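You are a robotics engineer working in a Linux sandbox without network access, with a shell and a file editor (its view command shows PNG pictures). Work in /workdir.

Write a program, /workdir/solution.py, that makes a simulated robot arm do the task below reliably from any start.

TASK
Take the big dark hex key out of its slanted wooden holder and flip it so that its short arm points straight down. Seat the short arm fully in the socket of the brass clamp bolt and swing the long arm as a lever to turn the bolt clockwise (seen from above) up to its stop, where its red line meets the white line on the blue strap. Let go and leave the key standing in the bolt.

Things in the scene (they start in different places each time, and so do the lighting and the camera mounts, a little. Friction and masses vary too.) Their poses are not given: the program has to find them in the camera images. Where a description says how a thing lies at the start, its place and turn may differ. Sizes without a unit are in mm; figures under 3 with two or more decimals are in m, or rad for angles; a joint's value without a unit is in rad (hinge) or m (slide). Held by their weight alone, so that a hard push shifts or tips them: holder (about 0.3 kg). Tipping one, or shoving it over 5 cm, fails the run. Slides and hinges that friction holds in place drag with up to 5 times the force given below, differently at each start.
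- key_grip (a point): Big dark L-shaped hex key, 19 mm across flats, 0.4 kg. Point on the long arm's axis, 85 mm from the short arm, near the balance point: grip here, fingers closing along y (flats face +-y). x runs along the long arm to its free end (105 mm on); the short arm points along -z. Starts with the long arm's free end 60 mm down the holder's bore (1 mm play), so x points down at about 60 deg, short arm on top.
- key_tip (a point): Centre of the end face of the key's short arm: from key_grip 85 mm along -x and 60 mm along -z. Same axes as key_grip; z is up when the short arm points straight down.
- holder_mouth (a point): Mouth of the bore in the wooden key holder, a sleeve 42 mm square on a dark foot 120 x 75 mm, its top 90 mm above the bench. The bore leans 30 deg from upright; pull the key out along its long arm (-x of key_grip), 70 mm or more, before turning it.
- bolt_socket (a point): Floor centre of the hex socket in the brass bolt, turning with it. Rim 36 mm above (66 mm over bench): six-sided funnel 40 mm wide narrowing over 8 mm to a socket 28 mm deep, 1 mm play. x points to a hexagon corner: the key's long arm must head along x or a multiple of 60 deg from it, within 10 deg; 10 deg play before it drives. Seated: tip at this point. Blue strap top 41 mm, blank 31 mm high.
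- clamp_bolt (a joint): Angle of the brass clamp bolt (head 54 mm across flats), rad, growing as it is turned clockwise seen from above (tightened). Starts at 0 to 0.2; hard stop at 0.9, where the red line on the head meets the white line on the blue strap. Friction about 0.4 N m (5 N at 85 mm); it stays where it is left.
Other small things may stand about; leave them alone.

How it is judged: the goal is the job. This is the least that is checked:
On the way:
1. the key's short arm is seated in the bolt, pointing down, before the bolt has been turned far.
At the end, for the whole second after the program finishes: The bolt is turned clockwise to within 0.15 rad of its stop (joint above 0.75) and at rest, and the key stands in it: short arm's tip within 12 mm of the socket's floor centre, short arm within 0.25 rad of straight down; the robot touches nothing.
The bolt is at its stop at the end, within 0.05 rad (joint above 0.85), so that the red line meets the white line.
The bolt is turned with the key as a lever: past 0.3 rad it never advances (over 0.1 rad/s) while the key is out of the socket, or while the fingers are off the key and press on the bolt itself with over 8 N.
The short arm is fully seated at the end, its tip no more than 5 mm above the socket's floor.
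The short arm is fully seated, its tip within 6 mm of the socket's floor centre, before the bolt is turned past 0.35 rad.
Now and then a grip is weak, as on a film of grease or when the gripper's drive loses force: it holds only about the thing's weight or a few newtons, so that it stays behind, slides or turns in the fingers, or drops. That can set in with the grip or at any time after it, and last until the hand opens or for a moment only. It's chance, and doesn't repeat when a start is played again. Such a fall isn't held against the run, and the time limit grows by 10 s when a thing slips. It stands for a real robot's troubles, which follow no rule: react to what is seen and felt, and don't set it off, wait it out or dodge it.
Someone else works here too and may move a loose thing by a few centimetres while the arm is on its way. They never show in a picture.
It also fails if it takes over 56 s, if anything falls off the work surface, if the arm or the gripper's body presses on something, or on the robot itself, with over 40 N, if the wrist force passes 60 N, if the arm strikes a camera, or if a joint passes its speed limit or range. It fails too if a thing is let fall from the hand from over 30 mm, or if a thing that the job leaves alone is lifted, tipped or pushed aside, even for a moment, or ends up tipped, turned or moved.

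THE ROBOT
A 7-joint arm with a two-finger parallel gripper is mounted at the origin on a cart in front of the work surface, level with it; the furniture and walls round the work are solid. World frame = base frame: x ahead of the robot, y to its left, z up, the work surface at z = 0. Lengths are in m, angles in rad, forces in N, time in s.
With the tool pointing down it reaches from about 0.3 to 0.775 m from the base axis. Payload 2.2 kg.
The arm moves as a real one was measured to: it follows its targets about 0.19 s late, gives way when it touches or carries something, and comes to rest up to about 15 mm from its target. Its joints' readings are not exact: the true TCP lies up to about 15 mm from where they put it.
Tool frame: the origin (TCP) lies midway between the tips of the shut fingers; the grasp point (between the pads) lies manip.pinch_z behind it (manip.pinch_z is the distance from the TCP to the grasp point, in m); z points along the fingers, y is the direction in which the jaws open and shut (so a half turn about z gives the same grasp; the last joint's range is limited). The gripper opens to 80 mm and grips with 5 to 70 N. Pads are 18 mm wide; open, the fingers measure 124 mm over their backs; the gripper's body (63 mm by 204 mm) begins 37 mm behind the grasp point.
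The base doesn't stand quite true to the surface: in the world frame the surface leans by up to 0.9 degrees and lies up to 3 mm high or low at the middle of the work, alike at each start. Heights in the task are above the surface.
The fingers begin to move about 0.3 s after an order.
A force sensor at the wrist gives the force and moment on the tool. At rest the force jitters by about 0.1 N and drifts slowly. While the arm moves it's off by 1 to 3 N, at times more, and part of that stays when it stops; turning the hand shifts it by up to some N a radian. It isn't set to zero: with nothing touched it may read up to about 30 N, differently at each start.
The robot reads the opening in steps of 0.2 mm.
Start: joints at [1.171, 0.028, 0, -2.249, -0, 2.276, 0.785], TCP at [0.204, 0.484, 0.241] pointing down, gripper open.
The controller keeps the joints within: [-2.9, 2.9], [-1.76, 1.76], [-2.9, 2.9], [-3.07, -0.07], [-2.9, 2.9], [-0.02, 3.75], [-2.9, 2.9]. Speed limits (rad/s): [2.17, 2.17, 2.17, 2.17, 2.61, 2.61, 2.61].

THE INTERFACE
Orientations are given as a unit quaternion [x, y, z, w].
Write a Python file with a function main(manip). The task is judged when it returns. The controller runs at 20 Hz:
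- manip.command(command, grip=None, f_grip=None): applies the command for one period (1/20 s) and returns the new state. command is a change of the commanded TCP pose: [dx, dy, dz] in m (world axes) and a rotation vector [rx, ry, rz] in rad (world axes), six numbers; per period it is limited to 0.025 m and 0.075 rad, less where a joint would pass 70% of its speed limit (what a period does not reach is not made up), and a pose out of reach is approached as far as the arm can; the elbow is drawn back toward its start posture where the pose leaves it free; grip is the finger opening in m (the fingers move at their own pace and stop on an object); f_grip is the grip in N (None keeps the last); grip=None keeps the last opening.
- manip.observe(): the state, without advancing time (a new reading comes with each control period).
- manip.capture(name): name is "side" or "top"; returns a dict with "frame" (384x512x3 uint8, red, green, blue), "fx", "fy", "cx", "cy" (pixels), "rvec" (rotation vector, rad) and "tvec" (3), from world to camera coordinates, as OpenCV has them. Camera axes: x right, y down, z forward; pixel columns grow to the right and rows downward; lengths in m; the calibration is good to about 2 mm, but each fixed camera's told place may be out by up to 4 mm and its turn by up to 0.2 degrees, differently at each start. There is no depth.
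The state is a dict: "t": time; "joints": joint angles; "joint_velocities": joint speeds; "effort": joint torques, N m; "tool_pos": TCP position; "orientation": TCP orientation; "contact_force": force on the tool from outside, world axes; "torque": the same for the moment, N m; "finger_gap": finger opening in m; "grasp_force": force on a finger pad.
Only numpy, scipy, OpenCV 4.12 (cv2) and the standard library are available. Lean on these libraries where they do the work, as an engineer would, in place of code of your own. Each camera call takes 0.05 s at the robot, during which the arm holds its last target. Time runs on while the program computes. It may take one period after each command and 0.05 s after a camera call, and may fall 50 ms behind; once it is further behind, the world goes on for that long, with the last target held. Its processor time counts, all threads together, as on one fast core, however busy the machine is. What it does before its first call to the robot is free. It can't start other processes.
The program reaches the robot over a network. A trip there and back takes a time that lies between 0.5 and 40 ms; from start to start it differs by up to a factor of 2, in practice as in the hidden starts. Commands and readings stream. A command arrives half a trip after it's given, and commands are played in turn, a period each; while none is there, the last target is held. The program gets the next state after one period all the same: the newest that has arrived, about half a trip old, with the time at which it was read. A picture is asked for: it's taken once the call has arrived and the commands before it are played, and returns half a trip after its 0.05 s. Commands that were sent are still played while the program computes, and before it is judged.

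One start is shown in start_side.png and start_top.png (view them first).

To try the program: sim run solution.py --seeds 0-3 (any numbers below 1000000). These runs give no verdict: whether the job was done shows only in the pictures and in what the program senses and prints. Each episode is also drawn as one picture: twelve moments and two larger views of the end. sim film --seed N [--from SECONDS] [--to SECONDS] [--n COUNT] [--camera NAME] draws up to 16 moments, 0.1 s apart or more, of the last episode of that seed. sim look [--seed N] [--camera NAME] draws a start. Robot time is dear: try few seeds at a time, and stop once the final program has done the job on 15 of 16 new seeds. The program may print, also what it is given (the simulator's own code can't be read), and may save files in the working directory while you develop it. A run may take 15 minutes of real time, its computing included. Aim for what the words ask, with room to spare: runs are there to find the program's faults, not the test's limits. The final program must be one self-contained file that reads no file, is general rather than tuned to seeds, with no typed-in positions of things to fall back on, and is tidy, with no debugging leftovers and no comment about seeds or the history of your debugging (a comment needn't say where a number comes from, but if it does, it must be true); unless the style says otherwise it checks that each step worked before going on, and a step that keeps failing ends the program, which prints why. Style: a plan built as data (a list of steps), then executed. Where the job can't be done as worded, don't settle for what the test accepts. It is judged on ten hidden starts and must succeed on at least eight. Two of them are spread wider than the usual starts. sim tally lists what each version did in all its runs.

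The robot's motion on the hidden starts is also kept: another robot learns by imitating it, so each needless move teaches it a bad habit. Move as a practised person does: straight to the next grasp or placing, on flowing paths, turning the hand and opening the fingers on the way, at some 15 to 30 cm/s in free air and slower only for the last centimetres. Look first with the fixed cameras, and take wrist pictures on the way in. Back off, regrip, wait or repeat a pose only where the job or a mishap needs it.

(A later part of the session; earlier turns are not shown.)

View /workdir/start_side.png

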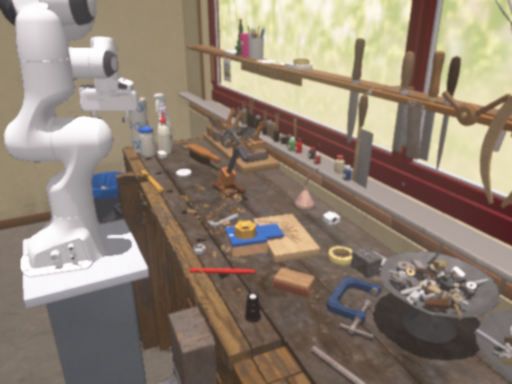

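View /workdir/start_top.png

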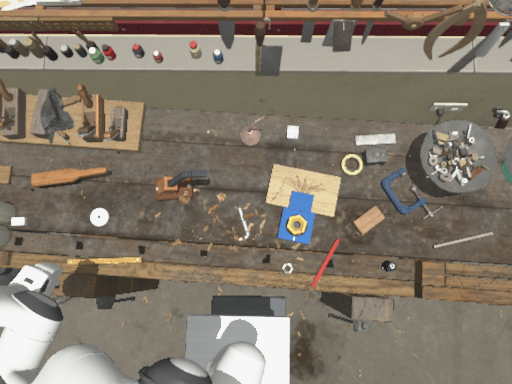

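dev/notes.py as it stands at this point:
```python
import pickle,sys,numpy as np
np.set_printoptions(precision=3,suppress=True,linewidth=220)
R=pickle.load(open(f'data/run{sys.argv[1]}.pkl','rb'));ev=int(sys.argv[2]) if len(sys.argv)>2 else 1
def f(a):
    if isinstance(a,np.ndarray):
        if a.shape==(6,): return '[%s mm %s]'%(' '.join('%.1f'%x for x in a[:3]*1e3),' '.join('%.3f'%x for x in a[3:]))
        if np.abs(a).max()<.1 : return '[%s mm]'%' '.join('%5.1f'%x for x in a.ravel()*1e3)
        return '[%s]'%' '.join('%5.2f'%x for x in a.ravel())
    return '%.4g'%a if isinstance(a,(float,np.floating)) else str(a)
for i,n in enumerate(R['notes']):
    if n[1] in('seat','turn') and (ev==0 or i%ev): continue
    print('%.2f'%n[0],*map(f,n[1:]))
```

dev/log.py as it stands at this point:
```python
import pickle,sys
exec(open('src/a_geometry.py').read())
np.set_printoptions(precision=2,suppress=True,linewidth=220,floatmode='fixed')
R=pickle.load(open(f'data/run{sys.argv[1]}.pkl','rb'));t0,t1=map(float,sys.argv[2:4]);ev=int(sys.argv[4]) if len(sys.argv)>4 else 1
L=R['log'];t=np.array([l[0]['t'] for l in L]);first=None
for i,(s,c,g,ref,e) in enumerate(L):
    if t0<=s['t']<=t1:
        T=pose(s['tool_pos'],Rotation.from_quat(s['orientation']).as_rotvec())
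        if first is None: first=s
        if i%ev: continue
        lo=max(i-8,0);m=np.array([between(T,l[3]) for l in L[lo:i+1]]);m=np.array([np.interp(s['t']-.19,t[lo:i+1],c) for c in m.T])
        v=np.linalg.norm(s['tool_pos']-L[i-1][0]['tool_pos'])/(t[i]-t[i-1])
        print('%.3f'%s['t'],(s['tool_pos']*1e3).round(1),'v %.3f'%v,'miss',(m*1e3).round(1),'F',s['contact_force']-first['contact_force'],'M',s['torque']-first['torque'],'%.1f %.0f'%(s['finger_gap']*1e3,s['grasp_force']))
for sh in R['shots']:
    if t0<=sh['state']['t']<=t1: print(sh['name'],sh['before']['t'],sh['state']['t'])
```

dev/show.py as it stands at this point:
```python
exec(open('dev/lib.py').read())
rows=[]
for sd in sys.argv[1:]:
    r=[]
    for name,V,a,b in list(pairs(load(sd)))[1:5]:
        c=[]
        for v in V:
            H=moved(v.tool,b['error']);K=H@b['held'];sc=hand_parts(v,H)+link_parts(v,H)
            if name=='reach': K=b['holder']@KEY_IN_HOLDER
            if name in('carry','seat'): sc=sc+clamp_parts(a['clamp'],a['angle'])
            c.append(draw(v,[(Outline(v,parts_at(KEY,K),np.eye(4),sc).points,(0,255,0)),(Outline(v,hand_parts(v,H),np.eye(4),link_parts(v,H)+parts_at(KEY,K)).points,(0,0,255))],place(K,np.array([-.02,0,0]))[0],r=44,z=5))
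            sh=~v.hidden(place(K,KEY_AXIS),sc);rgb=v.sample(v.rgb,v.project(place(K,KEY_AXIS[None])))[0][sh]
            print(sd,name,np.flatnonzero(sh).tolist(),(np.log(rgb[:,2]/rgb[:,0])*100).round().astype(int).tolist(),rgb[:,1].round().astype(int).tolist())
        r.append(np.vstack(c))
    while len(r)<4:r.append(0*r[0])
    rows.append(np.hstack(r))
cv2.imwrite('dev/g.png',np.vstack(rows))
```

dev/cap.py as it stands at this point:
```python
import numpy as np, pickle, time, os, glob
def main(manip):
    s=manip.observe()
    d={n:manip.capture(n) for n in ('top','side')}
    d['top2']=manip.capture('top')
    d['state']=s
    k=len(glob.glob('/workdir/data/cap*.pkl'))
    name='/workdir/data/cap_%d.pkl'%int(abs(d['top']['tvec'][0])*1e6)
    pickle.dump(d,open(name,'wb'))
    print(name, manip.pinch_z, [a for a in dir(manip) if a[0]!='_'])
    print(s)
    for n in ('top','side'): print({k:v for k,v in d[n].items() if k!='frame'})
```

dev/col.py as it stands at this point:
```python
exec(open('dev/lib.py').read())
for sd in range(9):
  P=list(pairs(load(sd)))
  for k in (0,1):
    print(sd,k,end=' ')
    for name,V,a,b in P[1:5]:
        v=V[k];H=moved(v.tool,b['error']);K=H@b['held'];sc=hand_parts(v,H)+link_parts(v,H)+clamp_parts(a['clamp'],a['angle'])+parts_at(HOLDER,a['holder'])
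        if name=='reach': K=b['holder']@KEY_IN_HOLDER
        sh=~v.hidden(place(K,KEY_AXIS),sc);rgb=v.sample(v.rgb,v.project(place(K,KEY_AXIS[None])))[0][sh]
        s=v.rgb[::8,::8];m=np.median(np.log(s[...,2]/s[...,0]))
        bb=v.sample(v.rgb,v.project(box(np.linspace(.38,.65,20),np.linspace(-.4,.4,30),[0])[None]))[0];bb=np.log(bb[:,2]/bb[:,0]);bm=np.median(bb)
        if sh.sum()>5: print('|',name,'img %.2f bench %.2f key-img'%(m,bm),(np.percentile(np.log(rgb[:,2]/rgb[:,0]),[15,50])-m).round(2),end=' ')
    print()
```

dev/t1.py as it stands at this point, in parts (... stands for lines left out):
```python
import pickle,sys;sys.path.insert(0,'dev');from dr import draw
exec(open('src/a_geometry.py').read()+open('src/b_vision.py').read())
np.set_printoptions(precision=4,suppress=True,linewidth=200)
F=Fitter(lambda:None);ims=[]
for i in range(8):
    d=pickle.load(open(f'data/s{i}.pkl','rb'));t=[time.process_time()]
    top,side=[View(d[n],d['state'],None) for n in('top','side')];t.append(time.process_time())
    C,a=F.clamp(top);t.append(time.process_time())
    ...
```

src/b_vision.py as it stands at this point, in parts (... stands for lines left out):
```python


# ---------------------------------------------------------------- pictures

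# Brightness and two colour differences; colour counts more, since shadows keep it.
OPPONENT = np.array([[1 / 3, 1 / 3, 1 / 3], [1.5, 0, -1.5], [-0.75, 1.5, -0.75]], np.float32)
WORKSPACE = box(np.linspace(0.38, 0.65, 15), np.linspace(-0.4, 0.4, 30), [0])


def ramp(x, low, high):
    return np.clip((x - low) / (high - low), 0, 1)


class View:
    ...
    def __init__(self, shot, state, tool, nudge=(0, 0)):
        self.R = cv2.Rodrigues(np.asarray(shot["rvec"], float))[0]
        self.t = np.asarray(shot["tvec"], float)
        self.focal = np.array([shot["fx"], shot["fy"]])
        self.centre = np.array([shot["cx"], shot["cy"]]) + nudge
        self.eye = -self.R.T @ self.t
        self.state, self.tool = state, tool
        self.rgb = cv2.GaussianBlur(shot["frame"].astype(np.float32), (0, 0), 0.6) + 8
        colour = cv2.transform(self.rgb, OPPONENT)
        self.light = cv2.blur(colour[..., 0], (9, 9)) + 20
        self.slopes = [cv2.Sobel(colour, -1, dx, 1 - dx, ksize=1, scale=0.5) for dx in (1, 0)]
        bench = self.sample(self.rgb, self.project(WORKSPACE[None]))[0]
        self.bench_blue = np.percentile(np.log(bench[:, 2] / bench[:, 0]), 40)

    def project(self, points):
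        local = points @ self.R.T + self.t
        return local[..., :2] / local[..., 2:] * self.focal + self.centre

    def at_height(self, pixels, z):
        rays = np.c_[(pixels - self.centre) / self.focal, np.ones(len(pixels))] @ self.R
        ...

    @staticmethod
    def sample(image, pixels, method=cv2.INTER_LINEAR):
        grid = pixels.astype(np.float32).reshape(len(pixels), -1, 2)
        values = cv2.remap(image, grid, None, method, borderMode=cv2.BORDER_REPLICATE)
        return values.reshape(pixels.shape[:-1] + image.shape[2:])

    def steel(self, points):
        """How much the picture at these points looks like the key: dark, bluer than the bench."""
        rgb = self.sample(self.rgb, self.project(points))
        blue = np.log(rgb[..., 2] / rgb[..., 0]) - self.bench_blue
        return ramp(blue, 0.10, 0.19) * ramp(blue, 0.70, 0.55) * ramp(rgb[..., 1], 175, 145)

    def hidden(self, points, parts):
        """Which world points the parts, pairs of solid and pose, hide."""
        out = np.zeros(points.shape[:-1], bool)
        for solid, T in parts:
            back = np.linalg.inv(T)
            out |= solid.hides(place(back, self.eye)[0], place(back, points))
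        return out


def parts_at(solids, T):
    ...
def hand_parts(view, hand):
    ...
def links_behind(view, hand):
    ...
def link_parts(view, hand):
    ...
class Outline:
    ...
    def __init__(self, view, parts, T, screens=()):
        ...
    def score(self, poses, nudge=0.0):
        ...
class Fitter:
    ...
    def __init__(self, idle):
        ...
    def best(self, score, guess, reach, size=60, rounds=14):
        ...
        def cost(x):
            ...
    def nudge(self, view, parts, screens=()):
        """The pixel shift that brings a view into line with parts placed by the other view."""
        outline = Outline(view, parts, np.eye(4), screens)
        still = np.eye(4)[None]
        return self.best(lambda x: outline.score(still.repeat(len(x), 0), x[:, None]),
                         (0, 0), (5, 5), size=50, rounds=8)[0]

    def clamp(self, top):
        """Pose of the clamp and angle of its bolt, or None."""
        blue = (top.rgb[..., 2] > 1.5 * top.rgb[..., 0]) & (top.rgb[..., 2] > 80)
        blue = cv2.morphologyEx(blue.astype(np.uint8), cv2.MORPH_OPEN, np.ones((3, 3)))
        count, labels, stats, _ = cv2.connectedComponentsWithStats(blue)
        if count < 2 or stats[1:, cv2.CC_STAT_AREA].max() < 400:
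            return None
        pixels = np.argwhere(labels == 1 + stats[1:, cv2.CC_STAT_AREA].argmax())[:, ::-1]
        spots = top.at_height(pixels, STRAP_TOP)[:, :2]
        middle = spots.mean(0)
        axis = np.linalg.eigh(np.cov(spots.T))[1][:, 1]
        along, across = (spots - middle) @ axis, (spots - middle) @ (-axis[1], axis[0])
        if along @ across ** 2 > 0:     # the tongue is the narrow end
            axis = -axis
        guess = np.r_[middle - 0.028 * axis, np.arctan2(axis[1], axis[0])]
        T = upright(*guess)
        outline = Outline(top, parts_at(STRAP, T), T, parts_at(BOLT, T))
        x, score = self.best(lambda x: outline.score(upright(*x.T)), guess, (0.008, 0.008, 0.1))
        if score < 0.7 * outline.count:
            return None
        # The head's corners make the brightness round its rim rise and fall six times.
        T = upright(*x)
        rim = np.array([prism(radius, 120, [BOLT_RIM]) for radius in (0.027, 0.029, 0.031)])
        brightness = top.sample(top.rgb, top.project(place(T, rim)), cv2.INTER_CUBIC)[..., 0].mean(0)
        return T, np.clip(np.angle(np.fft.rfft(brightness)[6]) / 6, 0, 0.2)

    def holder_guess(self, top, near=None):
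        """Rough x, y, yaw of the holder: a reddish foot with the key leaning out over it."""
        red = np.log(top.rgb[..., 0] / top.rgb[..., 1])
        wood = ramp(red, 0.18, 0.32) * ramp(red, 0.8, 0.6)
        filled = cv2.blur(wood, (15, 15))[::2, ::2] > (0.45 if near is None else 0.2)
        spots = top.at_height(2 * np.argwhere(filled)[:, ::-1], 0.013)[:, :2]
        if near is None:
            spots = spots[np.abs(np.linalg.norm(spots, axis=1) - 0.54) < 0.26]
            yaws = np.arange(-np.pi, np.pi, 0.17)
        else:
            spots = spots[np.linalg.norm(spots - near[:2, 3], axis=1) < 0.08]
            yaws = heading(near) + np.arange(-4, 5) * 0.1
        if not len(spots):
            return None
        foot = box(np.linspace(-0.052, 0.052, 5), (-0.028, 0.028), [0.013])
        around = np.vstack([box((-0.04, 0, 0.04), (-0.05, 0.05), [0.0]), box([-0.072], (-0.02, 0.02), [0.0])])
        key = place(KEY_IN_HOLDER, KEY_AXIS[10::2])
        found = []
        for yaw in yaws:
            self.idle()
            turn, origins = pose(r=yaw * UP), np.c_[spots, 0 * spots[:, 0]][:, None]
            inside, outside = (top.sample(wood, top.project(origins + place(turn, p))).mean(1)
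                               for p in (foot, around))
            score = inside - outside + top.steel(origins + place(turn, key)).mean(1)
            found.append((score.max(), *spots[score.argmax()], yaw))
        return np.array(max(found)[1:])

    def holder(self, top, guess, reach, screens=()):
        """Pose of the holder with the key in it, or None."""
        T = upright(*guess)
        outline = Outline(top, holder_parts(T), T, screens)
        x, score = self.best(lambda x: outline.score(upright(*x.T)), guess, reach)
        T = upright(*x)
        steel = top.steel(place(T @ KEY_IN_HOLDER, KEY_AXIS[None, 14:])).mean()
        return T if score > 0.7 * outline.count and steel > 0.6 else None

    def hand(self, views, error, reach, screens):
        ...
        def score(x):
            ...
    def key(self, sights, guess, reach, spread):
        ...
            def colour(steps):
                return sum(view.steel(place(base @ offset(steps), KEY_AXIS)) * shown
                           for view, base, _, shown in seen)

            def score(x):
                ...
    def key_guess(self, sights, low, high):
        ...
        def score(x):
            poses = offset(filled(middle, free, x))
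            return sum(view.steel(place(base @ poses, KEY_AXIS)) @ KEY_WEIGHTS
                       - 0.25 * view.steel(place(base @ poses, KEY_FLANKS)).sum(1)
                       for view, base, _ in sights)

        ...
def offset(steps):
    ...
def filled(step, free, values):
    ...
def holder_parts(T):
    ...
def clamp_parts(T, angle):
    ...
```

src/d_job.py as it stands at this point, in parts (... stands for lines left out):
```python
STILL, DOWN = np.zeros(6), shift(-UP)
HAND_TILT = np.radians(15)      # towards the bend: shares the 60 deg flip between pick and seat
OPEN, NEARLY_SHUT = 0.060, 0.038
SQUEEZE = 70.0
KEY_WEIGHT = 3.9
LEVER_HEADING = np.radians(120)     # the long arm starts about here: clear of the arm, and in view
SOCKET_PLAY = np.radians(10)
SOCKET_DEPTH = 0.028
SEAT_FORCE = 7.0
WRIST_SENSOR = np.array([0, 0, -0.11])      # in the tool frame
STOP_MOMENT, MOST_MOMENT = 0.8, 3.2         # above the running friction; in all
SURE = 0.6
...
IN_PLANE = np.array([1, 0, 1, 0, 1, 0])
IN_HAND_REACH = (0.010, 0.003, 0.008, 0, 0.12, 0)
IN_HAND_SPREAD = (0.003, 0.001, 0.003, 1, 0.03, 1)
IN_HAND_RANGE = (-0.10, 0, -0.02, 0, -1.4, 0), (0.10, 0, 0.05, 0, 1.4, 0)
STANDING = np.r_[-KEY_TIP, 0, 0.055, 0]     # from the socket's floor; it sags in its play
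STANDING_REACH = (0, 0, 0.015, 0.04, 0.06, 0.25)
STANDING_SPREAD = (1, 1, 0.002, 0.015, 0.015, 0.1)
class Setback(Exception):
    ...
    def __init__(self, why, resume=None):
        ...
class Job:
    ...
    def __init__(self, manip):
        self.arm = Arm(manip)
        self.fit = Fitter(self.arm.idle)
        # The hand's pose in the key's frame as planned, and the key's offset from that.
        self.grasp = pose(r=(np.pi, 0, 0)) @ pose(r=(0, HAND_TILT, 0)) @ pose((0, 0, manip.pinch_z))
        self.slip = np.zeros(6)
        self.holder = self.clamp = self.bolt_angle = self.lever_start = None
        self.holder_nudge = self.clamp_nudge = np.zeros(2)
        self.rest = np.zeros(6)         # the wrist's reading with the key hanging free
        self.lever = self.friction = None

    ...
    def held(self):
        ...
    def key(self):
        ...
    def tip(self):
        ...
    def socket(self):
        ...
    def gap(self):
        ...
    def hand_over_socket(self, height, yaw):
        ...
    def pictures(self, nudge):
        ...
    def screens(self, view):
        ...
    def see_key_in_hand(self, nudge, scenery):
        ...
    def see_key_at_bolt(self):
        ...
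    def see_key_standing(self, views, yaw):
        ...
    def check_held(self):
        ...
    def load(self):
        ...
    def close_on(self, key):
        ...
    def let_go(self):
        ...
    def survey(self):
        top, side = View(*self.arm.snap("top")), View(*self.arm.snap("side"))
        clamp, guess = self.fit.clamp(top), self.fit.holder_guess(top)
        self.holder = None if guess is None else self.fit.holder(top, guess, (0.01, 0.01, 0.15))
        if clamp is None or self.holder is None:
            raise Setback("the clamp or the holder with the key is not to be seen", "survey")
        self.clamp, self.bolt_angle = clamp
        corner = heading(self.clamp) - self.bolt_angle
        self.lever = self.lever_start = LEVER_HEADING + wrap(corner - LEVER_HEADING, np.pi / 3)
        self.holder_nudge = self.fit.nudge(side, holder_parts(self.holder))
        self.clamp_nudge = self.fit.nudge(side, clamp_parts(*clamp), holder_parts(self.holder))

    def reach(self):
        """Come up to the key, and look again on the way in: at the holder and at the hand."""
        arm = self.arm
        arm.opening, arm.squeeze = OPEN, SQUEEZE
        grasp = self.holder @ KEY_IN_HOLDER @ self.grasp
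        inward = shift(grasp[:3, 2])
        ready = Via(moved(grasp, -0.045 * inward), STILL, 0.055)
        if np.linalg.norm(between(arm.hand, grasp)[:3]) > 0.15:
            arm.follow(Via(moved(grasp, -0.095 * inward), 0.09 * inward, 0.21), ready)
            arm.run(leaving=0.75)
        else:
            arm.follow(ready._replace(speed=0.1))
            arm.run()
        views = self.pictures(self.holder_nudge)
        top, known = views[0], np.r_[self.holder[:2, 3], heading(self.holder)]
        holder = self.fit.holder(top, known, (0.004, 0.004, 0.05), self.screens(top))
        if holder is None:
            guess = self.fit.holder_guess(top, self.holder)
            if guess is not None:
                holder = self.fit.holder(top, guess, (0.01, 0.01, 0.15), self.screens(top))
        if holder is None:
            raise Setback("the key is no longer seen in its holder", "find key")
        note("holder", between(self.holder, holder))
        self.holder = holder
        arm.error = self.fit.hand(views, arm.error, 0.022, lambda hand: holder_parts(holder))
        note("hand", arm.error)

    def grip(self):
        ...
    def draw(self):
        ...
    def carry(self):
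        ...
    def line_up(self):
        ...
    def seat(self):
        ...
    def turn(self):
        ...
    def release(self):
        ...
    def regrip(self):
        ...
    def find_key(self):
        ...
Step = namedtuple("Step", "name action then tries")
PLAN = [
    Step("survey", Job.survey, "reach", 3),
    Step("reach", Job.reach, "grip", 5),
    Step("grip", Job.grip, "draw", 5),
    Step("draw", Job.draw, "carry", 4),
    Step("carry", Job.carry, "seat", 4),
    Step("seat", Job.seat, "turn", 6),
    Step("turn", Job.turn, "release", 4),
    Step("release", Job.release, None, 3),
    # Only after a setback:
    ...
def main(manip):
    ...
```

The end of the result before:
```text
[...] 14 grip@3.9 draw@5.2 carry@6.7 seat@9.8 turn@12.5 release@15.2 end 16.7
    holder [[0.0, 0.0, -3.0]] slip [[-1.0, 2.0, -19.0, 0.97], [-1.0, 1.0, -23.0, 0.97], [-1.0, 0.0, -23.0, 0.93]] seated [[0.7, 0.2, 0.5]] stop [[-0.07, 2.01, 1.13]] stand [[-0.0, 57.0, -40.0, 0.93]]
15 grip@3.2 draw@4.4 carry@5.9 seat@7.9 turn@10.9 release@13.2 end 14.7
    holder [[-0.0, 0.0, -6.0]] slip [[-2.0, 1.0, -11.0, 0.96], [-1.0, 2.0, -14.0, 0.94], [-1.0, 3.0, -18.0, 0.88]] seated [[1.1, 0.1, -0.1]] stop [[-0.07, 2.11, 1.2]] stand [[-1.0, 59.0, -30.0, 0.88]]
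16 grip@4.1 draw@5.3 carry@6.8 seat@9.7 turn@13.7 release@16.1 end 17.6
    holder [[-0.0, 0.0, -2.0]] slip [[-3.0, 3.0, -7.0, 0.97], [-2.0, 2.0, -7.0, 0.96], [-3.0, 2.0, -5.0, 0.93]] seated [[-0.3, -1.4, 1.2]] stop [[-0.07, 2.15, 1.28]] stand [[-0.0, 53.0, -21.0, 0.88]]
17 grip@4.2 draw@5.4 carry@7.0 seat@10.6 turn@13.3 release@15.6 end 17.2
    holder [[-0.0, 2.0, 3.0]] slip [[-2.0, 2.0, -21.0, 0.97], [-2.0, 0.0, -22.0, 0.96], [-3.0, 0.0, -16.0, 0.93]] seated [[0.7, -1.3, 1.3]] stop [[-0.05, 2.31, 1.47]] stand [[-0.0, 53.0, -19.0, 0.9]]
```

```bash
cd /workdir; python3 dev/notes.py 13 3; python3 dev/notes.py 8 4 | sed -n 10,32p; python3 dev/log.py 13 5.5 9.2 3; python3 dev/show.py 13 >/dev/null; sim film --seed 13 --from 8 --to 16 --n 8; ls -t pics | head -3
```

View /workdir/dev/g.png

```text
0.00 STEP survey
0.26 STEP reach
2.77 holder [0.0 0.0 0.0 mm 0.000 0.000 0.000]
2.88 hand [-2.5 2.2 -7.0 mm 0.000 0.000 0.000]
2.88 STEP grip
4.08 grip [1.5 -0.6 1.4 mm 0.000 0.001 0.001] 0.01862 68.52
4.08 STEP draw
5.60 key [-4.7 1.6 -4.6 mm 0.000 0.000 0.000] [2.3 -0.2 0.5 mm 0.000 -0.001 0.000] 0.9706
5.60 STEP carry
7.97 key [-2.8 1.7 -2.1 mm 0.000 0.000 0.000] [-2.4 -0.2 1.4 mm 0.000 -0.030 0.000] 0.9444
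7.97 STEP seat
9.07 seat [  2.5   0.1  37.2 mm] [ 0.13  0.22 -0.28]
9.22 seat [  0.7  -0.1  34.2 mm] [ 0.37 -0.08  0.37]
9.37 seat [ -0.5  -0.7  30.1 mm] [ 0.10 -0.18 -0.34]
9.52 seat [ -1.0  -0.9  25.0 mm] [ 0.55  0.50  0.16]
9.67 seat [ -1.2  -0.9  19.4 mm] [ 0.64  0.34  0.28]
9.82 seat [ -1.6  -0.9  13.6 mm] [ 0.97  0.10  0.70]
9.97 seat [ -0.5  -0.6  11.2 mm] [-0.76  0.61  5.83]
10.12 seat [  0.9  -0.5  11.6 mm] [-0.68  0.71  5.64]
10.27 seat [  1.3  -0.4  11.4 mm] [-0.62  0.46  5.95]
10.42 seat [  1.6  -0.3  11.3 mm] [-1.06  0.52  6.47]
10.57 seat [  1.9  -0.2  11.3 mm] [-1.21  0.40  7.14]
10.72 seat [  2.0  -0.1  11.2 mm] [-1.14  0.13  6.99]
10.87 seat [  2.2  -0.1  11.1 mm] [-1.00  0.38  6.99]
11.02 seat [  2.2  -0.0  11.0 mm] [-1.07  0.30  7.68]
11.17 seat [  2.2   0.0  10.9 mm] [-1.37  0.31  7.81]
11.32 seat [  2.2   0.1  10.8 mm] [-1.34  0.21  8.41]
11.47 seat [  2.1   0.1  10.7 mm] [-1.39  0.22  8.58]
11.62 seat [  2.1   0.1  10.7 mm] [-1.72  0.28  8.40]
11.77 seat [  2.1   0.1  10.6 mm] [-1.47  0.21  8.78]
11.92 seat [  2.2   0.0  10.9 mm] [-1.25 -0.09  7.98]
12.07 seat [  2.2  -0.0  11.0 mm] [-0.98 -0.30  7.29]
12.22 seat [  2.3  -0.0  11.0 mm] [-0.57 -0.21  7.09]
12.37 seat [  2.3  -0.0  11.0 mm] [-0.83 -0.51  6.93]
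12.52 seat [  2.3  -0.0  11.0 mm] [-0.86 -0.24  7.06]
12.67 seat [  2.3  -0.0  11.0 mm] [-1.04 -0.31  6.86]
12.82 seat [  2.2  -0.0  11.0 mm] [-0.94 -0.33  6.87]
12.97 seat [  2.2  -0.0  11.0 mm] [-0.71 -0.19  7.27]
13.12 seat [  2.2  -0.0  11.0 mm] [-0.81 -0.52  7.22]
13.27 seat [  2.2  -0.1  11.0 mm] [-0.79 -0.69  6.87]
13.42 seat [  2.2  -0.1  11.0 mm] [-0.77 -0.49  7.07]
13.78 key [-2.7 1.7 -1.6 mm 0.000 0.000 0.000] [-3.4 -0.0 0.6 mm 0.000 -0.023 0.000] 0.9
13.78 seated [  4.9  -1.6  12.4 mm] 0.001299
13.78 STEP regrip
14.66 standing [0.0 0.0 0.6 mm 0.004 0.051 -0.075] 0.4167
14.66 STEP find key
8.03 key [-5.8 2.3 -2.2 mm 0.000 0.000 0.000] [0.9 0.1 2.2 mm -0.000 -0.007 -0.000] 0.9444
8.03 STEP seat
9.22 seat [  2.2   0.8  37.5 mm] [-0.34 -0.81  0.20]
9.43 seat [  1.9  -0.9  34.1 mm] [-1.70  0.21  2.86]
9.62 seat [  0.3  -3.2  31.6 mm] [-3.24  0.37  3.70]
9.82 seat [ -0.2  -3.0  30.2 mm] [-3.87  0.60  8.15]
10.03 seat [ -0.4  -3.1  30.3 mm] [-3.43  0.80  8.65]
10.22 seat [ -1.8  -3.4  29.2 mm] [-1.85  0.18  6.23]
10.43 seat [ -2.4  -3.5  26.7 mm] [ 2.51 -0.94  0.51]
10.62 seat [ -2.3  -3.6  22.8 mm] [ 1.51 -1.31  0.92]
10.82 seat [ -2.2  -3.6  16.1 mm] [ 3.08 -1.55  0.68]
11.03 seat [ -1.9  -3.7   9.7 mm] [ 1.45 -1.24  0.73]
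11.22 seat [ -1.8  -3.5   2.7 mm] [ 1.83 -1.00  0.53]
11.72 key [-6.8 2.4 -1.0 mm 0.000 0.000 0.000] [0.5 0.0 1.5 mm -0.000 -0.001 -0.000] 0.875
11.72 seated [ -2.2  -4.3   3.9 mm] 0.0008505
11.72 STEP turn
11.82 turn 0.9977 0.03605 [-0.08 -0.26  5.70] [ -2.4  -4.3   4.0 mm] [-1.9 1.0 -9.4 mm 0.003 0.009 -0.005] 0.01862
12.03 turn 0.9445 -0.001443 [ 0.49  0.98  4.94] [ -2.5  -4.5   4.4 mm] [-1.6 1.1 -9.1 mm 0.010 0.006 -0.008] 0.01862
12.22 turn 0.8434 0.1024 [ 2.03 -0.48  5.45] [ -2.4  -4.4   4.6 mm] [-0.2 1.4 -8.1 mm 0.017 0.003 -0.027] 0.01862
12.43 turn 0.7433 1.108 [ 1.29 -2.49  5.58] [ -3.2  -4.5   4.9 mm] [2.5 2.4 -8.5 mm 0.015 0.000 -0.047] 0.01862
12.62 turn 0.6338 1.215 [-0.39 -5.49  4.30] [ -2.6  -4.1   5.2 mm] [3.0 2.7 -8.0 mm 0.017 0.001 -0.057] 0.01862
12.82 turn 0.5088 1.24 [-0.76 -7.13  4.79] [ -2.4  -3.9   5.3 mm] [2.6 2.3 -7.7 mm 0.017 -0.000 -0.052] 0.01862
13.03 turn 0.3848 1.202 [-0.93 -6.94  3.62] [ -2.4  -3.7   5.4 mm] [2.4 1.9 -7.7 mm 0.016 -0.001 -0.048] 0.01862
5.500 [454.10  89.60 192.80] v 0.034 miss [ 0.30  0.50 -3.10 -9.00  4.50  0.60] F [0.00 0.00 0.00] M [0.00 0.00 0.00] 18.6 69
5.650 [453.00  86.20 196.40] v 0.035 miss [ 1.10  1.00 -1.90 -6.10  2.90 -0.10] F [-0.43  0.07 -1.05] M [-0.00  0.01 -0.00] 18.6 69
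5.800 [453.00  83.10 199.60] v 0.030 miss [ 0.80  1.00  0.10 -7.10  0.90 -2.60] F [ 0.36  0.72 -0.38] M [ 0.03 -0.03  0.01] 18.6 69
5.950 [453.40  78.90 202.00] v 0.034 miss [-0.40  0.90  1.50 -3.60 -3.20 -3.10] F [-0.17  0.43  0.99] M [-0.00  0.01 -0.01] 18.6 69
6.100 [455.30  71.80 204.00] v 0.055 miss [-4.00  0.80  2.40  4.20 -2.20 -1.00] F [ 1.16  0.43 -0.21] M [-0.09 -0.00  0.05] 18.6 69
6.250 [454.70  62.80 206.00] v 0.067 miss [-5.80  0.70  2.40  6.20 -4.10  6.10] F [1.42 0.17 0.11] M [-0.21  0.03  0.08] 18.6 69
6.400 [451.50  51.20 208.20] v 0.087 miss [-5.40  1.50  1.20  6.60 -6.00 11.10] F [2.45 0.08 1.28] M [-0.40  0.03  0.14] 18.6 69
6.550 [445.50  38.00 209.70] v 0.101 miss [-2.50  3.20 -0.40  6.30 -8.10 13.10] F [ 2.41 -0.42 -0.25] M [-0.63  0.03  0.19] 18.6 69
6.700 [437.90  25.00 209.80] v 0.098 miss [ 1.80  4.40 -1.90  5.50 -9.00 11.60] F [-0.17 -1.14 -1.04] M [-0.89  0.00  0.24] 18.6 69
6.850 [430.40  13.90 208.20] v 0.084 miss [ 6.10  4.20 -3.00  3.60 -7.60  7.40] F [-0.08 -1.88 -0.13] M [-1.11 -0.03  0.30] 18.6 69
7.000 [425.50   5.90 204.70] v 0.055 miss [ 8.20  2.00 -3.60 -1.00  2.20  1.90] F [ 1.34 -2.87 -0.55] M [-1.33 -0.07  0.36] 18.6 69
7.150 [422.70   1.20 198.50] v 0.064 miss [ 8.60 -1.80 -3.00 -2.40 19.00 -0.90] F [-0.20  0.40 -0.51] M [-1.47 -0.19  0.40] 18.6 69
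7.300 [421.30  -3.00 191.30] v 0.056 miss [ 8.30 -3.70 -3.00  1.40 14.20 -2.90] F [-0.28 -0.46  0.25] M [-1.52 -0.15  0.44] 18.6 69
7.450 [424.20  -6.90 181.00] v 0.082 miss [ 4.50 -2.90 -1.70  0.70 18.70 -4.10] F [ 0.45 -1.69  0.75] M [-1.65 -0.39  0.43] 18.6 69
7.658 [423.60  -8.20 164.00] v 0.080 miss [  5.00  -1.80   1.10  -7.40   2.80 -13.00] F [ 0.38 -1.02  0.14] M [-1.64 -0.38  0.42] 18.6 69
7.867 [424.80  -8.00 153.40] v 0.037 miss [  3.80  -2.00   2.80  -3.90  -4.40 -14.70] F [ 0.16  0.15 -0.35] M [-1.61 -0.37  0.42] 18.6 69
8.017 [426.50  -7.90 148.40] v 0.036 miss [  2.20  -2.20   2.00  -2.70  -2.10 -11.80] F [ 0.85 -1.31 -0.28] M [-1.60 -0.38  0.41] 18.6 69
8.167 [427.50  -8.40 142.80] v 0.038 miss [ 1.10 -1.70  0.40 -1.00 -0.50 -8.20] F [ 1.22 -0.72 -0.73] M [-1.61 -0.38  0.41] 18.6 69
8.317 [428.40  -9.00 137.50] v 0.035 miss [-0.10 -0.80 -0.10  0.90 -0.50 -5.10] F [ 0.80 -0.31 -0.16] M [-1.61 -0.37  0.42] 18.6 69
8.467 [429.40  -9.30 133.10] v 0.028 miss [-2.00 -0.00 -0.30  1.90 -1.30 -3.40] F [ 0.78 -0.62 -1.05] M [-1.60 -0.36  0.42] 18.6 69
8.617 [430.60  -9.00 129.60] v 0.023 miss [-4.20  0.40 -0.50  1.80 -1.70 -4.30] F [ 0.63 -0.70 -0.23] M [-1.60 -0.37  0.41] 18.6 69
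8.767 [430.30  -8.40 126.20] v 0.025 miss [-5.10  0.50 -0.30  1.10 -1.30 -5.90] F [ 0.70 -1.36  0.07] M [-1.59 -0.35  0.40] 18.6 69
8.917 [428.30  -7.70 122.70] v 0.028 miss [-4.10  0.30  0.10 -0.10 -1.30 -6.50] F [-0.36 -0.65 -0.70] M [-1.57 -0.33  0.42] 18.6 69
9.067 [425.90  -7.20 119.50] v 0.026 miss [-2.20  0.20  0.00 -1.20 -1.30 -5.00] F [ 0.43 -1.32 -0.36] M [-1.58 -0.32  0.42] 18.6 69
top 7.55 7.6083
side 7.6583 7.7167
picture: /workdir/pics/part_0_13.png
part_0_13.png
film_29_17.png
film_29_16.png
```

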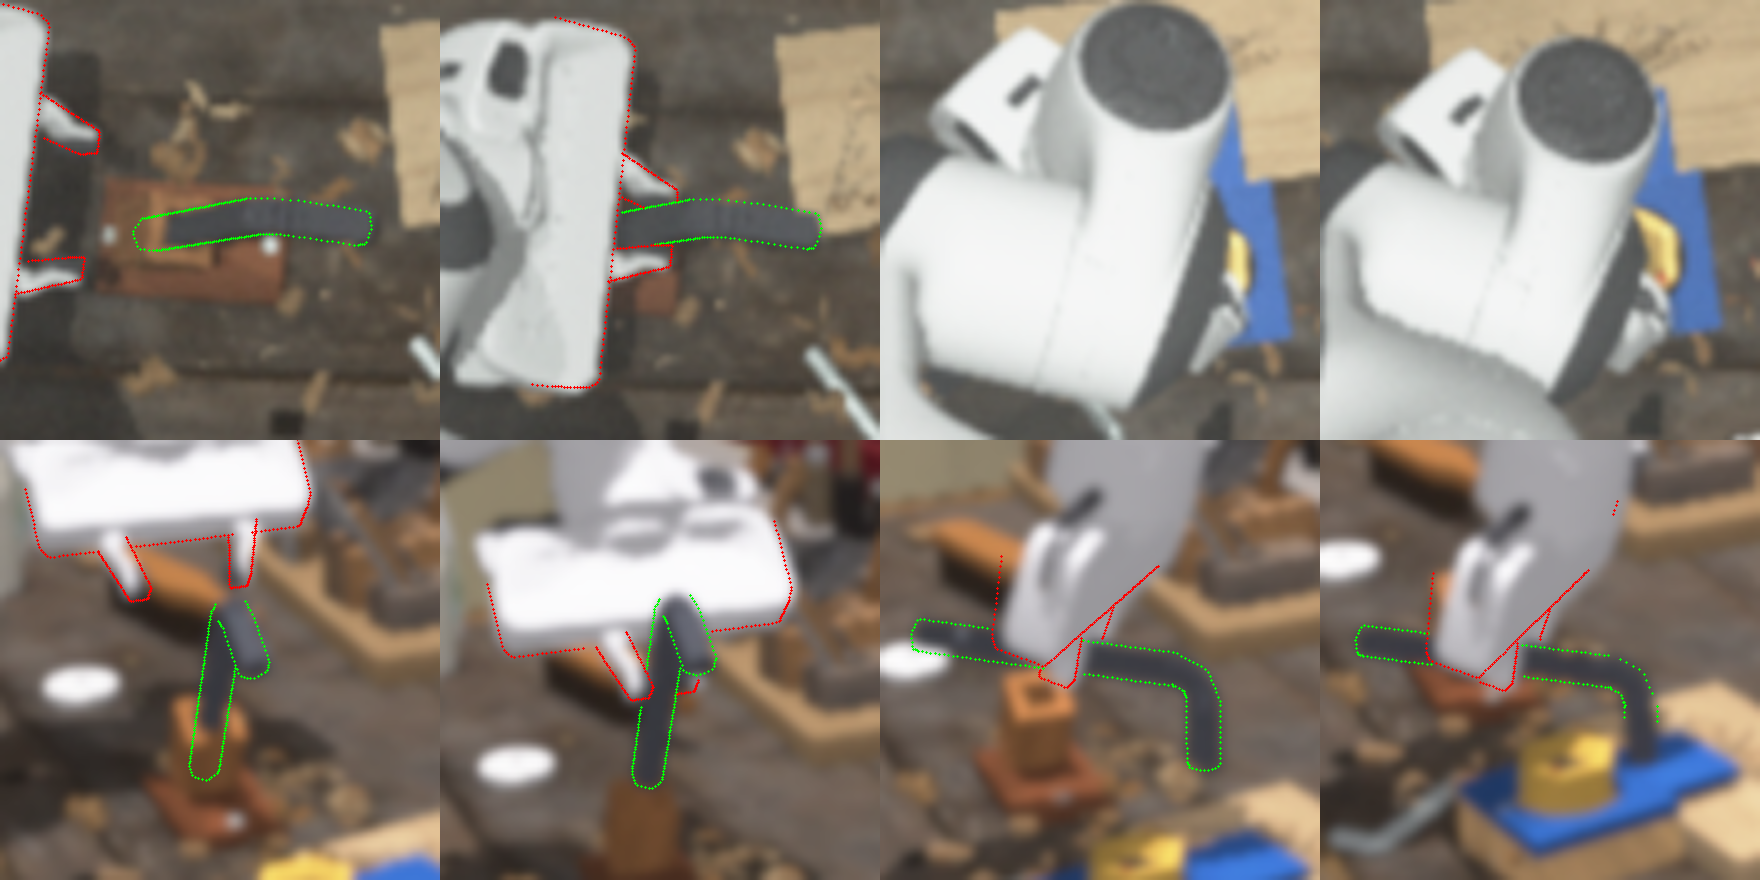

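```bash
cd /workdir; cat > dev/surv.py <<'E'
exec(open('dev/lib.py').read())
ims=[]
for sd in sys.argv[1:]:
    R=load(sd);top=view(R['shots'][0],0);C=R['shots'][2]['clamp'];print(C[:3,3],heading(C))
    ims.append(draw(top,[(Outline(top,clamp_parts(C,.1),np.eye(4)).points,(0,0,255))],C[:3,3],r=50,z=6))
    blue = (top.rgb[..., 2] > 1.5 * top.rgb[..., 0]) & (top.rgb[..., 2] > 80);top.rgb[blue]=255
    ims.append(draw(top,[],C[:3,3],r=50,z=6))
cv2.imwrite('dev/g.png',np.hstack(ims))
E
python3 dev/surv.py 13
```

View /workdir/dev/g.png

```text
[ 0.483 -0.069  0.   ] -2.6938396157135136
```

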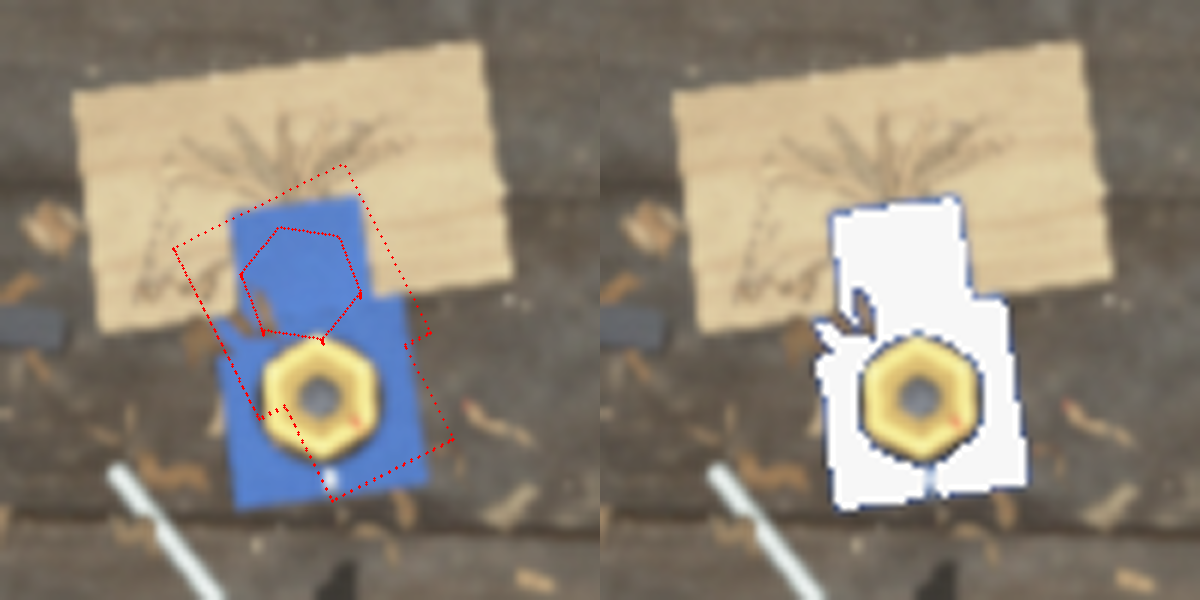

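```bash
cd /workdir; python3 - <<'E'
b=open('src/b_vision.py').read()
i=b.index("    def clamp(self");j=b.index("        # The head's corners")
b=b[:i]+'''    def scan(self, top, candidates, height, yaws, template):
        """The x, y, yaw at which a template fits best, and its score.

        Candidates is a mask of the pixels to try. The template lists triples of a
        colour map, points of the body, and the weight of that colour there.
        """
        spots = top.at_height(2 * np.argwhere(candidates[::2, ::2])[:, ::-1], height) * (1, 1, 0)
        spots = spots[np.abs(np.linalg.norm(spots, axis=1) - 0.54) < 0.27]
        found = [(-np.inf, 0, 0, 0)]
        for yaw in yaws if len(spots) else ():
            self.idle()
            score = sum(weight * top.sample(colour, top.project(spots[:, None] + place(pose(r=yaw * UP), points)))
                        .mean(1) for colour, points, weight in template)
            found.append((score.max(), *spots[score.argmax(), :2], yaw))
        return np.array(max(found)[1:]), max(found)[0]

    def clamp(self, top):
        """Pose of the clamp and angle of its bolt, or None."""
        blue, brass = ramp(top.blue, 0.4, 0.6), ramp(-top.blue, 0.15, 0.3)
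        strap = np.vstack([prism(0.042, 12, [STRAP_TOP]), box((0.06, 0.078, 0.096), (-0.027, 0.027), [STRAP_TOP]),
                           box((-0.042, 0.042), (-0.042, 0.042), [STRAP_TOP])])
        around = np.vstack([box((-0.04, 0, 0.04), (-0.06, 0.06), [STRAP_TOP]),
                            box((0.065, 0.095), (-0.045, 0.045), [STRAP_TOP])])
        guess, match = self.scan(top, cv2.blur(blue, (35, 35)) > 0.35, STRAP_TOP, ALL_ROUND,
                                 [(blue, strap, 1), (blue, around, -1), (brass, prism(0.021, 8, [BOLT_RIM]), 1)])
        if match < 1.3:
            return None
        T = upright(*guess)
        outline = Outline(top, parts_at(STRAP, T), T, parts_at(BOLT, T))
        x, score = self.best(lambda x: outline.score(upright(*x.T)), guess, (0.008, 0.008, 0.16), 90)
        note("clampfit", match, score / outline.count, x - guess)
        if score < 1.2 * outline.count:
            return None
'''+b[j:]
i=b.index("    def holder_guess");j=b.index("    def holder(self")
b=b[:i]+'''    def holder_guess(self, top, near=None):
        """Rough x, y, yaw of the holder: a reddish foot with the key leaning out over it."""
        red = np.log(top.rgb[..., 0] / top.rgb[..., 1])
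        wood = ramp(red, 0.18, 0.32) * ramp(red, 0.8, 0.6)
        candidates, yaws = cv2.blur(wood, (15, 15)) > 0.45, ALL_ROUND
        if near is not None:
            centre = top.project(near[:3, 3]).astype(int)
            candidates = cv2.circle(np.zeros(wood.shape, np.uint8), centre, 26, 1, -1)
            yaws = heading(near) + np.arange(-4, 5) * 0.1
        foot = box(np.linspace(-0.052, 0.052, 5), (-0.028, 0.028), [0.013])
        around = np.vstack([box((-0.04, 0, 0.04), (-0.05, 0.05), [0.0]), box([-0.072], (-0.02, 0.02), [0.0])])
        key = place(KEY_IN_HOLDER, KEY_AXIS[10::2])
        return self.scan(top, candidates, 0.013, yaws, [(wood, foot, 1), (wood, around, -1), (top.steel, key, 1)])[0]

'''+b[j:]
b=b.replace('''        steel = top.steel(place(T @ KEY_IN_HOLDER, KEY_AXIS[None, 14:])).mean()
''','''        steel = top.steel_at(place(T @ KEY_IN_HOLDER, KEY_AXIS[None, 14:])).mean()
        note("holderfit", score / outline.count, steel, x - guess)
''')
b=b.replace("view.steel(","view.steel_at(")
i=b.index("        bench = self.sample");j=b.index("    def project")
b=b[:i]+'''        # Blueness is counted from the bench's, whatever the colour of the light.
        self.blue = np.log(self.rgb[..., 2] / self.rgb[..., 0])
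        self.blue -= np.percentile(self.sample(self.blue, self.project(WORKSPACE[None])), 40)
        # How much each pixel looks like the key: dark, and a little bluer than the bench.
        self.steel = ramp(self.blue, 0.10, 0.19) * ramp(self.blue, 0.70, 0.55) * ramp(self.rgb[..., 1], 175, 145)

'''+b[j:]
i=b.index("    def steel(self");j=b.index("    def hidden")
b=b[:i]+'''    def steel_at(self, points):
        return self.sample(self.steel, self.project(points))

'''+b[j:]
b=b.replace("WORKSPACE =","ALL_ROUND = np.arange(-np.pi, np.pi, 0.17)\nWORKSPACE =")
open('src/b_vision.py','w').write(b)
d=open('src/d_job.py').read()
d=d.replace('''        clamp, guess = self.fit.clamp(top), self.fit.holder_guess(top)
        self.holder = None if guess is None else self.fit.holder(top, guess, (0.01, 0.01, 0.15))
''','''        clamp = self.fit.clamp(top)
        self.holder = self.fit.holder(top, self.fit.holder_guess(top), (0.01, 0.01, 0.15))
''')
d=d.replace('''            if guess is not None:
                holder = self''','''            holder = self''')
open('src/d_job.py','w').write(d)
E
cat > dev/cap.py <<'E'
import pickle
def main(manip):
    d={n:manip.capture(n) for n in ('top','side')};d['state']=manip.observe()
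    tag=int(abs(d['top']['tvec'][0])*1e7);pickle.dump(d,open('/workdir/data/c_%d.pkl'%tag,'wb'));print('REC',tag)
E
sim run dev/cap.py --seeds 100-129 | awk '/^seed [0-9]+:/{s=$2;sub(":","",s)} /REC/{system("mv data/c_"$2".pkl data/s"s".pkl")}'
cat > dev/t3.py <<'E'
exec(open('dev/lib.py').read())
out=[];note=lambda *a:out.append(' '.join(str(np.round(x,3)) if not isinstance(x,str) else x for x in a))
ims=[]
for f in sorted(glob.glob('data/s[0-9]*.pkl'))+['data/run%d.pkl'%i for i in range(8,18)]:
    d=pickle.load(open(f,'rb'));t=time.process_time()
    if 'shots' in d: d=dict(top=d['shots'][0]['shot'],side=d['shots'][1]['shot'],state=None)
    top,side=[View(d[n],d['state'],None) for n in('top','side')]
    c=F.clamp(top);H=F.holder(top,F.holder_guess(top),(.01,.01,.15))
    if c is None or H is None: print(f,'FAIL',out);out.clear();continue
    n1=F.nudge(side,holder_parts(H));n2=F.nudge(side,clamp_parts(*c),holder_parts(H))
    print(f[5:-4],c[0][:2,3],'%.2f %.2f'%(heading(c[0]),c[1]),H[:2,3],'%.2f'%heading(H),n1.round(1),(n2-n1).round(1),*out,'%.2f'%(time.process_time()-t));out.clear()
E
OMP_NUM_THREADS=1 python3 dev/t3.py
```

```text
s0 [ 0.451 -0.146] -0.24 0.12 [0.5   0.263] -1.17 [-1.5  0. ] [0.1 1.2] clampfit 1.965 2.357 [ 0.006 -0.     0.009] holderfit 1.409 1.0 [ 0.002  0.001 -0.07 ] 0.17
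s1 [0.473 0.153] 0.26 0.20 [ 0.533 -0.108] -1.42 [2.4 0.6] [-0.2  0.5] clampfit 1.978 2.375 [0.    0.006 0.005] holderfit 1.397 1.0 [ 0.003 -0.003  0.021] 0.16
s100 [ 0.41  -0.215] -0.26 0.15 [0.5  0.09] -1.79 [-0.7  0.3] [-0.2  0.7] clampfit 1.93 2.281 [ 0.004  0.004 -0.013] holderfit 1.24 1.0 [ 0.003 -0.01  -0.004] 0.16
s101 [ 0.483 -0.154] 0.01 0.01 [0.614 0.164] -1.56 [-0.5 -0.2] [0.2 1.1] clampfit 1.962 2.359 [-0.001 -0.    -0.082] holderfit 1.433 1.0 [-0.     0.     0.047] 0.16
s102 [0.447 0.163] 0.04 0.03 [ 0.451 -0.187] -1.93 [-0.8  2.4] [0.4 0.5] clampfit 1.915 2.343 [-0.002  0.003 -0.051] holderfit 1.334 1.0 [-0.003 -0.003  0.024] 0.15
s103 [ 0.475 -0.168] -0.27 0.09 [0.498 0.223] -1.21 [-1.9 -1.2] [0.3 1.6] clampfit 1.706 2.38 [ 0.006  0.004 -0.022] holderfit 1.487 1.0 [-0.001  0.002  0.064] 0.16
s104 [ 0.482 -0.222] -0.21 0.01 [0.51  0.088] -1.65 [ 0.6 -0.2] [0.2 0.9] clampfit 1.936 2.344 [ 0.001 -0.     0.038] holderfit 1.403 1.0 [ 0.001 -0.006 -0.039] 0.16
s105 [ 0.37  -0.208] -0.24 0.13 [0.6   0.145] -1.62 [0.6 1.1] [0.7 2.2] clampfit 1.98 2.372 [-0.    -0.003  0.011] holderfit 1.412 1.0 [-0.     0.003 -0.004] 0.16
s106 [0.559 0.199] -0.05 0.00 [ 0.585 -0.095] -1.61 [-0.2 -0.1] [0.2 1. ] clampfit 1.979 2.262 [-0.002 -0.003  0.03 ] holderfit 1.193 1.0 [ 0.    -0.006  0.005] 0.16
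s107 [ 0.477 -0.177] -0.04 0.12 [0.505 0.244] -1.15 [-2.4 -0.2] [0.1 1. ] clampfit 1.995 2.336 [-0.002 -0.003  0.044] holderfit 1.373 1.0 [ 0.006 -0.002 -0.049] 0.16
s108 [ 0.494 -0.228] 0.01 0.12 [0.504 0.055] -1.99 [ 0.6 -2. ] [-0.   0.7] clampfit 1.99 2.346 [ 0.004  0.004 -0.078] holderfit 1.344 1.0 [ 0.009  0.001 -0.041] 0.15
s109 [0.406 0.164] 0.21 0.16 [ 0.456 -0.063] -1.47 [ 0.  -1.8] [0.7 0.7] clampfit 1.979 2.363 [-0.004  0.001 -0.05 ] holderfit 1.317 1.0 [ 0.001  0.001 -0.03 ] 0.16
s110 [0.492 0.099] -0.16 0.18 [ 0.453 -0.182] -1.59 [ 2.1 -0.4] [-0.2  0.4] clampfit 1.931 2.278 [ 0.003  0.002 -0.076] holderfit 1.339 1.0 [-0.002  0.002  0.025] 0.16
s111 [0.522 0.169] -0.25 0.10 [ 0.54  -0.138] -1.42 [ 0.6 -1.8] [-0.2  0.1] clampfit 1.957 2.329 [ 0.001  0.002 -0.003] holderfit 1.394 1.0 [-0.002 -0.002  0.017] 0.16
s112 [ 0.552 -0.172] -0.20 0.11 [0.484 0.265] -1.37 [0.9 0.3] [0.2 1.3] clampfit 1.997 2.404 [ 0.002 -0.     0.05 ] holderfit 1.453 1.0 [ 0.001 -0.003  0.071] 0.15
s113 [ 0.437 -0.176] -0.02 0.19 [0.535 0.243] -1.52 [-2.4 -0.2] [0.5 1.4] clampfit 1.68 2.306 [ 0.004  0.003 -0.105] holderfit 1.368 1.0 [-0.001 -0.003  0.09 ] 0.16
s114 [0.461 0.076] -0.08 0.16 [ 0.479 -0.296] -1.67 [ 1.5 -2. ] [-0.1  0.8] clampfit 1.797 2.397 [0.006 0.004 0.006] holderfit 1.439 1.0 [-0.003 -0.005 -0.061] 0.15
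s115 [0.486 0.199] 0.32 0.19 [ 0.46  -0.113] -1.66 [ 1.2 -0.6] [-0.3  0.4] clampfit 1.764 2.215 [0.    0.    0.058] holderfit 1.364 1.0 [-0.004 -0.002 -0.046] 0.15
s116 [ 0.459 -0.208] -0.26 0.14 [0.52  0.151] -1.75 [ 0.  -1.1] [0.7 1.2] clampfit 1.876 2.323 [ 0.004 -0.001 -0.008] holderfit 1.383 1.0 [0.    0.002 0.031] 0.16
s117 [ 0.441 -0.187] -0.03 0.05 [0.573 0.157] -1.73 [ 1.3 -0.7] [0.7 1.4] clampfit 1.972 2.336 [ 0.001 -0.001  0.054] holderfit 1.361 1.0 [-0.002  0.001  0.052] 0.15
s118 [0.415 0.185] 0.06 0.14 [ 0.574 -0.144] -1.19 [ 2.8 -0.5] [-0.1  0.8] clampfit 1.987 2.364 [ 0.005  0.002 -0.029] holderfit 1.436 1.0 [-0.    -0.004  0.079] 0.15
s119 [ 0.503 -0.188] -0.37 0.18 [0.527 0.029] -1.91 [-0.5 -1.4] [0.1 1.1] clampfit 1.964 2.44 [ 0.001 -0.006  0.055] holderfit 1.415 1.0 [ 0.002 -0.001  0.04 ] 0.14
s120 [ 0.442 -0.082] 0.29 0.07 [0.498 0.218] -1.40 [-2.2  0.5] [-0.2  0.7] clampfit 1.821 2.396 [-0.    -0.003  0.027] holderfit 1.489 1.0 [-0.001 -0.005  0.043] 0.15
s121 [ 0.437 -0.218] -0.09 0.05 [0.561 0.087] -1.66 [-0.7 -1.5] [0.2 1. ] clampfit 1.965 2.264 [ 0.003  0.001 -0.005] holderfit 1.232 1.0 [ 0.002 -0.004 -0.049] 0.15
s122 [ 0.463 -0.209] -0.38 0.05 [0.5   0.266] -1.30 [ 2.  -0.6] [0.9 1. ] clampfit 1.968 2.285 [ 0.001 -0.001  0.042] holderfit 1.352 1.0 [ 0.004  0.004 -0.029] 0.15
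s123 [0.462 0.102] -0.36 0.14 [ 0.541 -0.232] -1.64 [ 1.5 -0.1] [-0.   0.3] clampfit 1.998 2.364 [-0.001 -0.     0.065] holderfit 1.38 1.0 [-0.004 -0.002 -0.026] 0.15
s124 [0.427 0.209] 0.34 0.20 [ 0.57  -0.062] -1.21 [-2.9  0.7] [0.2 0.3] clampfit 1.993 2.426 [ 0.    -0.001  0.077] holderfit 1.41 1.0 [ 0.    -0.    -0.109] 0.15
s125 [0.45  0.194] 0.13 0.20 [ 0.579 -0.055] -1.32 [ 0.5 -0.4] [0.8 0.7] clampfit 1.874 2.301 [ 0.002 -0.002  0.042] holderfit 1.296 1.0 [-0.002  0.001 -0.045] 0.15
s126 [ 0.472 -0.208] 0.16 0.04 [0.536 0.162] -1.40 [-1.2 -0.6] [-0.  1.] clampfit 1.994 2.301 [-0.002 -0.004  0.075] holderfit 1.439 1.0 [0.001 0.006 0.045] 0.15
s127 [ 0.461 -0.083] 0.33 0.08 [0.5   0.208] -1.32 [ 0.1 -0.7] [0.2 1.2] clampfit 1.991 2.311 [-0.    -0.003  0.075] holderfit 1.31 1.0 [ 0.002 -0.008 -0.05 ] 0.14
s128 [0.504 0.193] -0.08 0.04 [ 0.413 -0.255] -1.58 [0.  1.1] [0.4 0. ] clampfit 1.964 2.355 [0.001 0.003 0.003] holderfit 1.333 1.0 [-0.002 -0.004  0.027] 0.15
s129 [ 0.427 -0.212] -0.12 0.00 [0.517 0.185] -1.40 [-0.4  0. ] [-0.2  1.4] clampfit 1.978 2.345 [ 0.002  0.001 -0.043] holderfit 1.414 1.0 [-0.003 -0.003  0.037] 0.16
s2 [0.55  0.176] 0.01 0.03 [ 0.512 -0.142] -1.46 [-1.7 -1.2] [0.2 0.6] clampfit 1.753 2.336 [ 0.007  0.004 -0.081] holderfit 1.45 1.0 [-0.    -0.    -0.021] 0.16
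s3 [0.479 0.069] -0.20 0.15 [ 0.496 -0.206] -1.47 [-0.4  0.1] [0.7 0.7] clampfit 1.918 2.381 [ 0.002 -0.002  0.05 ] holderfit 1.308 1.0 [-0.001 -0.001 -0.024] 0.16
s4 [ 0.465 -0.187] -0.30 0.03 [0.57  0.201] -1.60 [ 0.5 -0.3] [1.1 1.2] clampfit 1.892 2.383 [ 0.005 -0.002 -0.051] holderfit 1.416 1.0 [-0.003 -0.005  0.014] 0.16
s5 [0.481 0.119] -0.06 0.17 [ 0.407 -0.204] -1.88 [-0.3 -0.9] [-0.2  0.3] clampfit 1.765 2.351 [0.004 0.001 0.024] holderfit 1.416 1.0 [ 0.003 -0.003 -0.101] 0.16
s6 [ 0.437 -0.235] -0.22 0.20 [0.539 0.249] -1.44 [ 0.3 -1.3] [-0.4  0.8] clampfit 1.985 2.266 [-0.001 -0.002  0.032] holderfit 1.345 1.0 [0.004 0.    0.003] 0.15
s7 [0.563 0.173] -0.05 0.09 [ 0.421 -0.173] -1.69 [-1.9 -0.2] [0.6 0.5] clampfit 1.917 2.406 [-0.001 -0.001  0.034] holderfit 1.402 1.0 [ 0.003 -0.003 -0.075] 0.16
run8 [ 0.581 -0.214] -0.02 0.07 [0.494 0.195] -1.43 [1.  0.4] [0.5 0.8] clampfit 1.921 2.351 [-0.002 -0.003  0.06 ] holderfit 1.508 1.0 [-0.006  0.004  0.012] 0.16
run9 [0.479 0.196] 0.27 0.01 [ 0.437 -0.277] -1.73 [-3.3  0.6] [-0.  -0.2] clampfit 1.98 2.413 [ 0.002 -0.003  0.008] holderfit 1.413 1.0 [ 0.003 -0.003 -0.116] 0.16
run10 [0.476 0.084] -0.33 0.06 [ 0.575 -0.193] -1.51 [-1.2 -1.2] [0.2 0.7] clampfit 1.948 2.349 [-0.001  0.003 -0.08 ] holderfit 1.271 1.0 [ 0.001 -0.006 -0.072] 0.15
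run11 [0.397 0.212] 0.19 0.00 [ 0.417 -0.086] -1.59 [ 0.9 -2.2] [0.1 1.2] clampfit 1.997 2.372 [ 0.002  0.004 -0.071] holderfit 1.307 1.0 [-0.004  0.002  0.025] 0.15
run12 [0.573 0.194] -0.06 0.04 [ 0.525 -0.251] -1.79 [-1.5  0.2] [-0.   0.4] clampfit 1.935 2.354 [-0.002 -0.001  0.021] holderfit 1.374 1.0 [-0.001 -0.003 -0.005] 0.16
run13 [ 0.425 -0.078] 0.11 0.08 [0.461 0.173] -1.67 [-1.  -0.5] [0. 1.] clampfit 1.815 2.302 [ 0.002 -0.003  0.021] holderfit 1.329 1.0 [-0.002 -0.007 -0.06 ] 0.15
run14 [0.45  0.152] 0.19 0.00 [ 0.454 -0.102] -1.48 [0.4 1.1] [-0.1  0.3] clampfit 1.971 2.346 [ 0.004 -0.002  0.098] holderfit 1.301 1.0 [-0.003  0.001 -0.035] 0.16
run15 [ 0.445 -0.113] -0.19 0.17 [0.516 0.129] -1.42 [-0.   0.3] [0.2 1. ] clampfit 1.812 2.286 [ 0.001 -0.001  0.059] holderfit 1.241 1.0 [-0.005 -0.001  0.02 ] 0.16
run16 [0.524 0.171] -0.17 0.11 [ 0.567 -0.058] -1.12 [ 0.1 -0.5] [0.3 0.6] clampfit 1.986 2.448 [ 0.004  0.002 -0.087] holderfit 1.503 1.0 [-0.004 -0.002 -0.02 ] 0.18
run17 [0.46  0.193] -0.00 0.14 [ 0.453 -0.177] -1.62 [0.6 0.9] [-0.2  0.5] clampfit 1.983 2.218 [ 0.001 -0.     0.079] holderfit 1.319 1.0 [-0.003 -0.002 -0.009] 0.18
```

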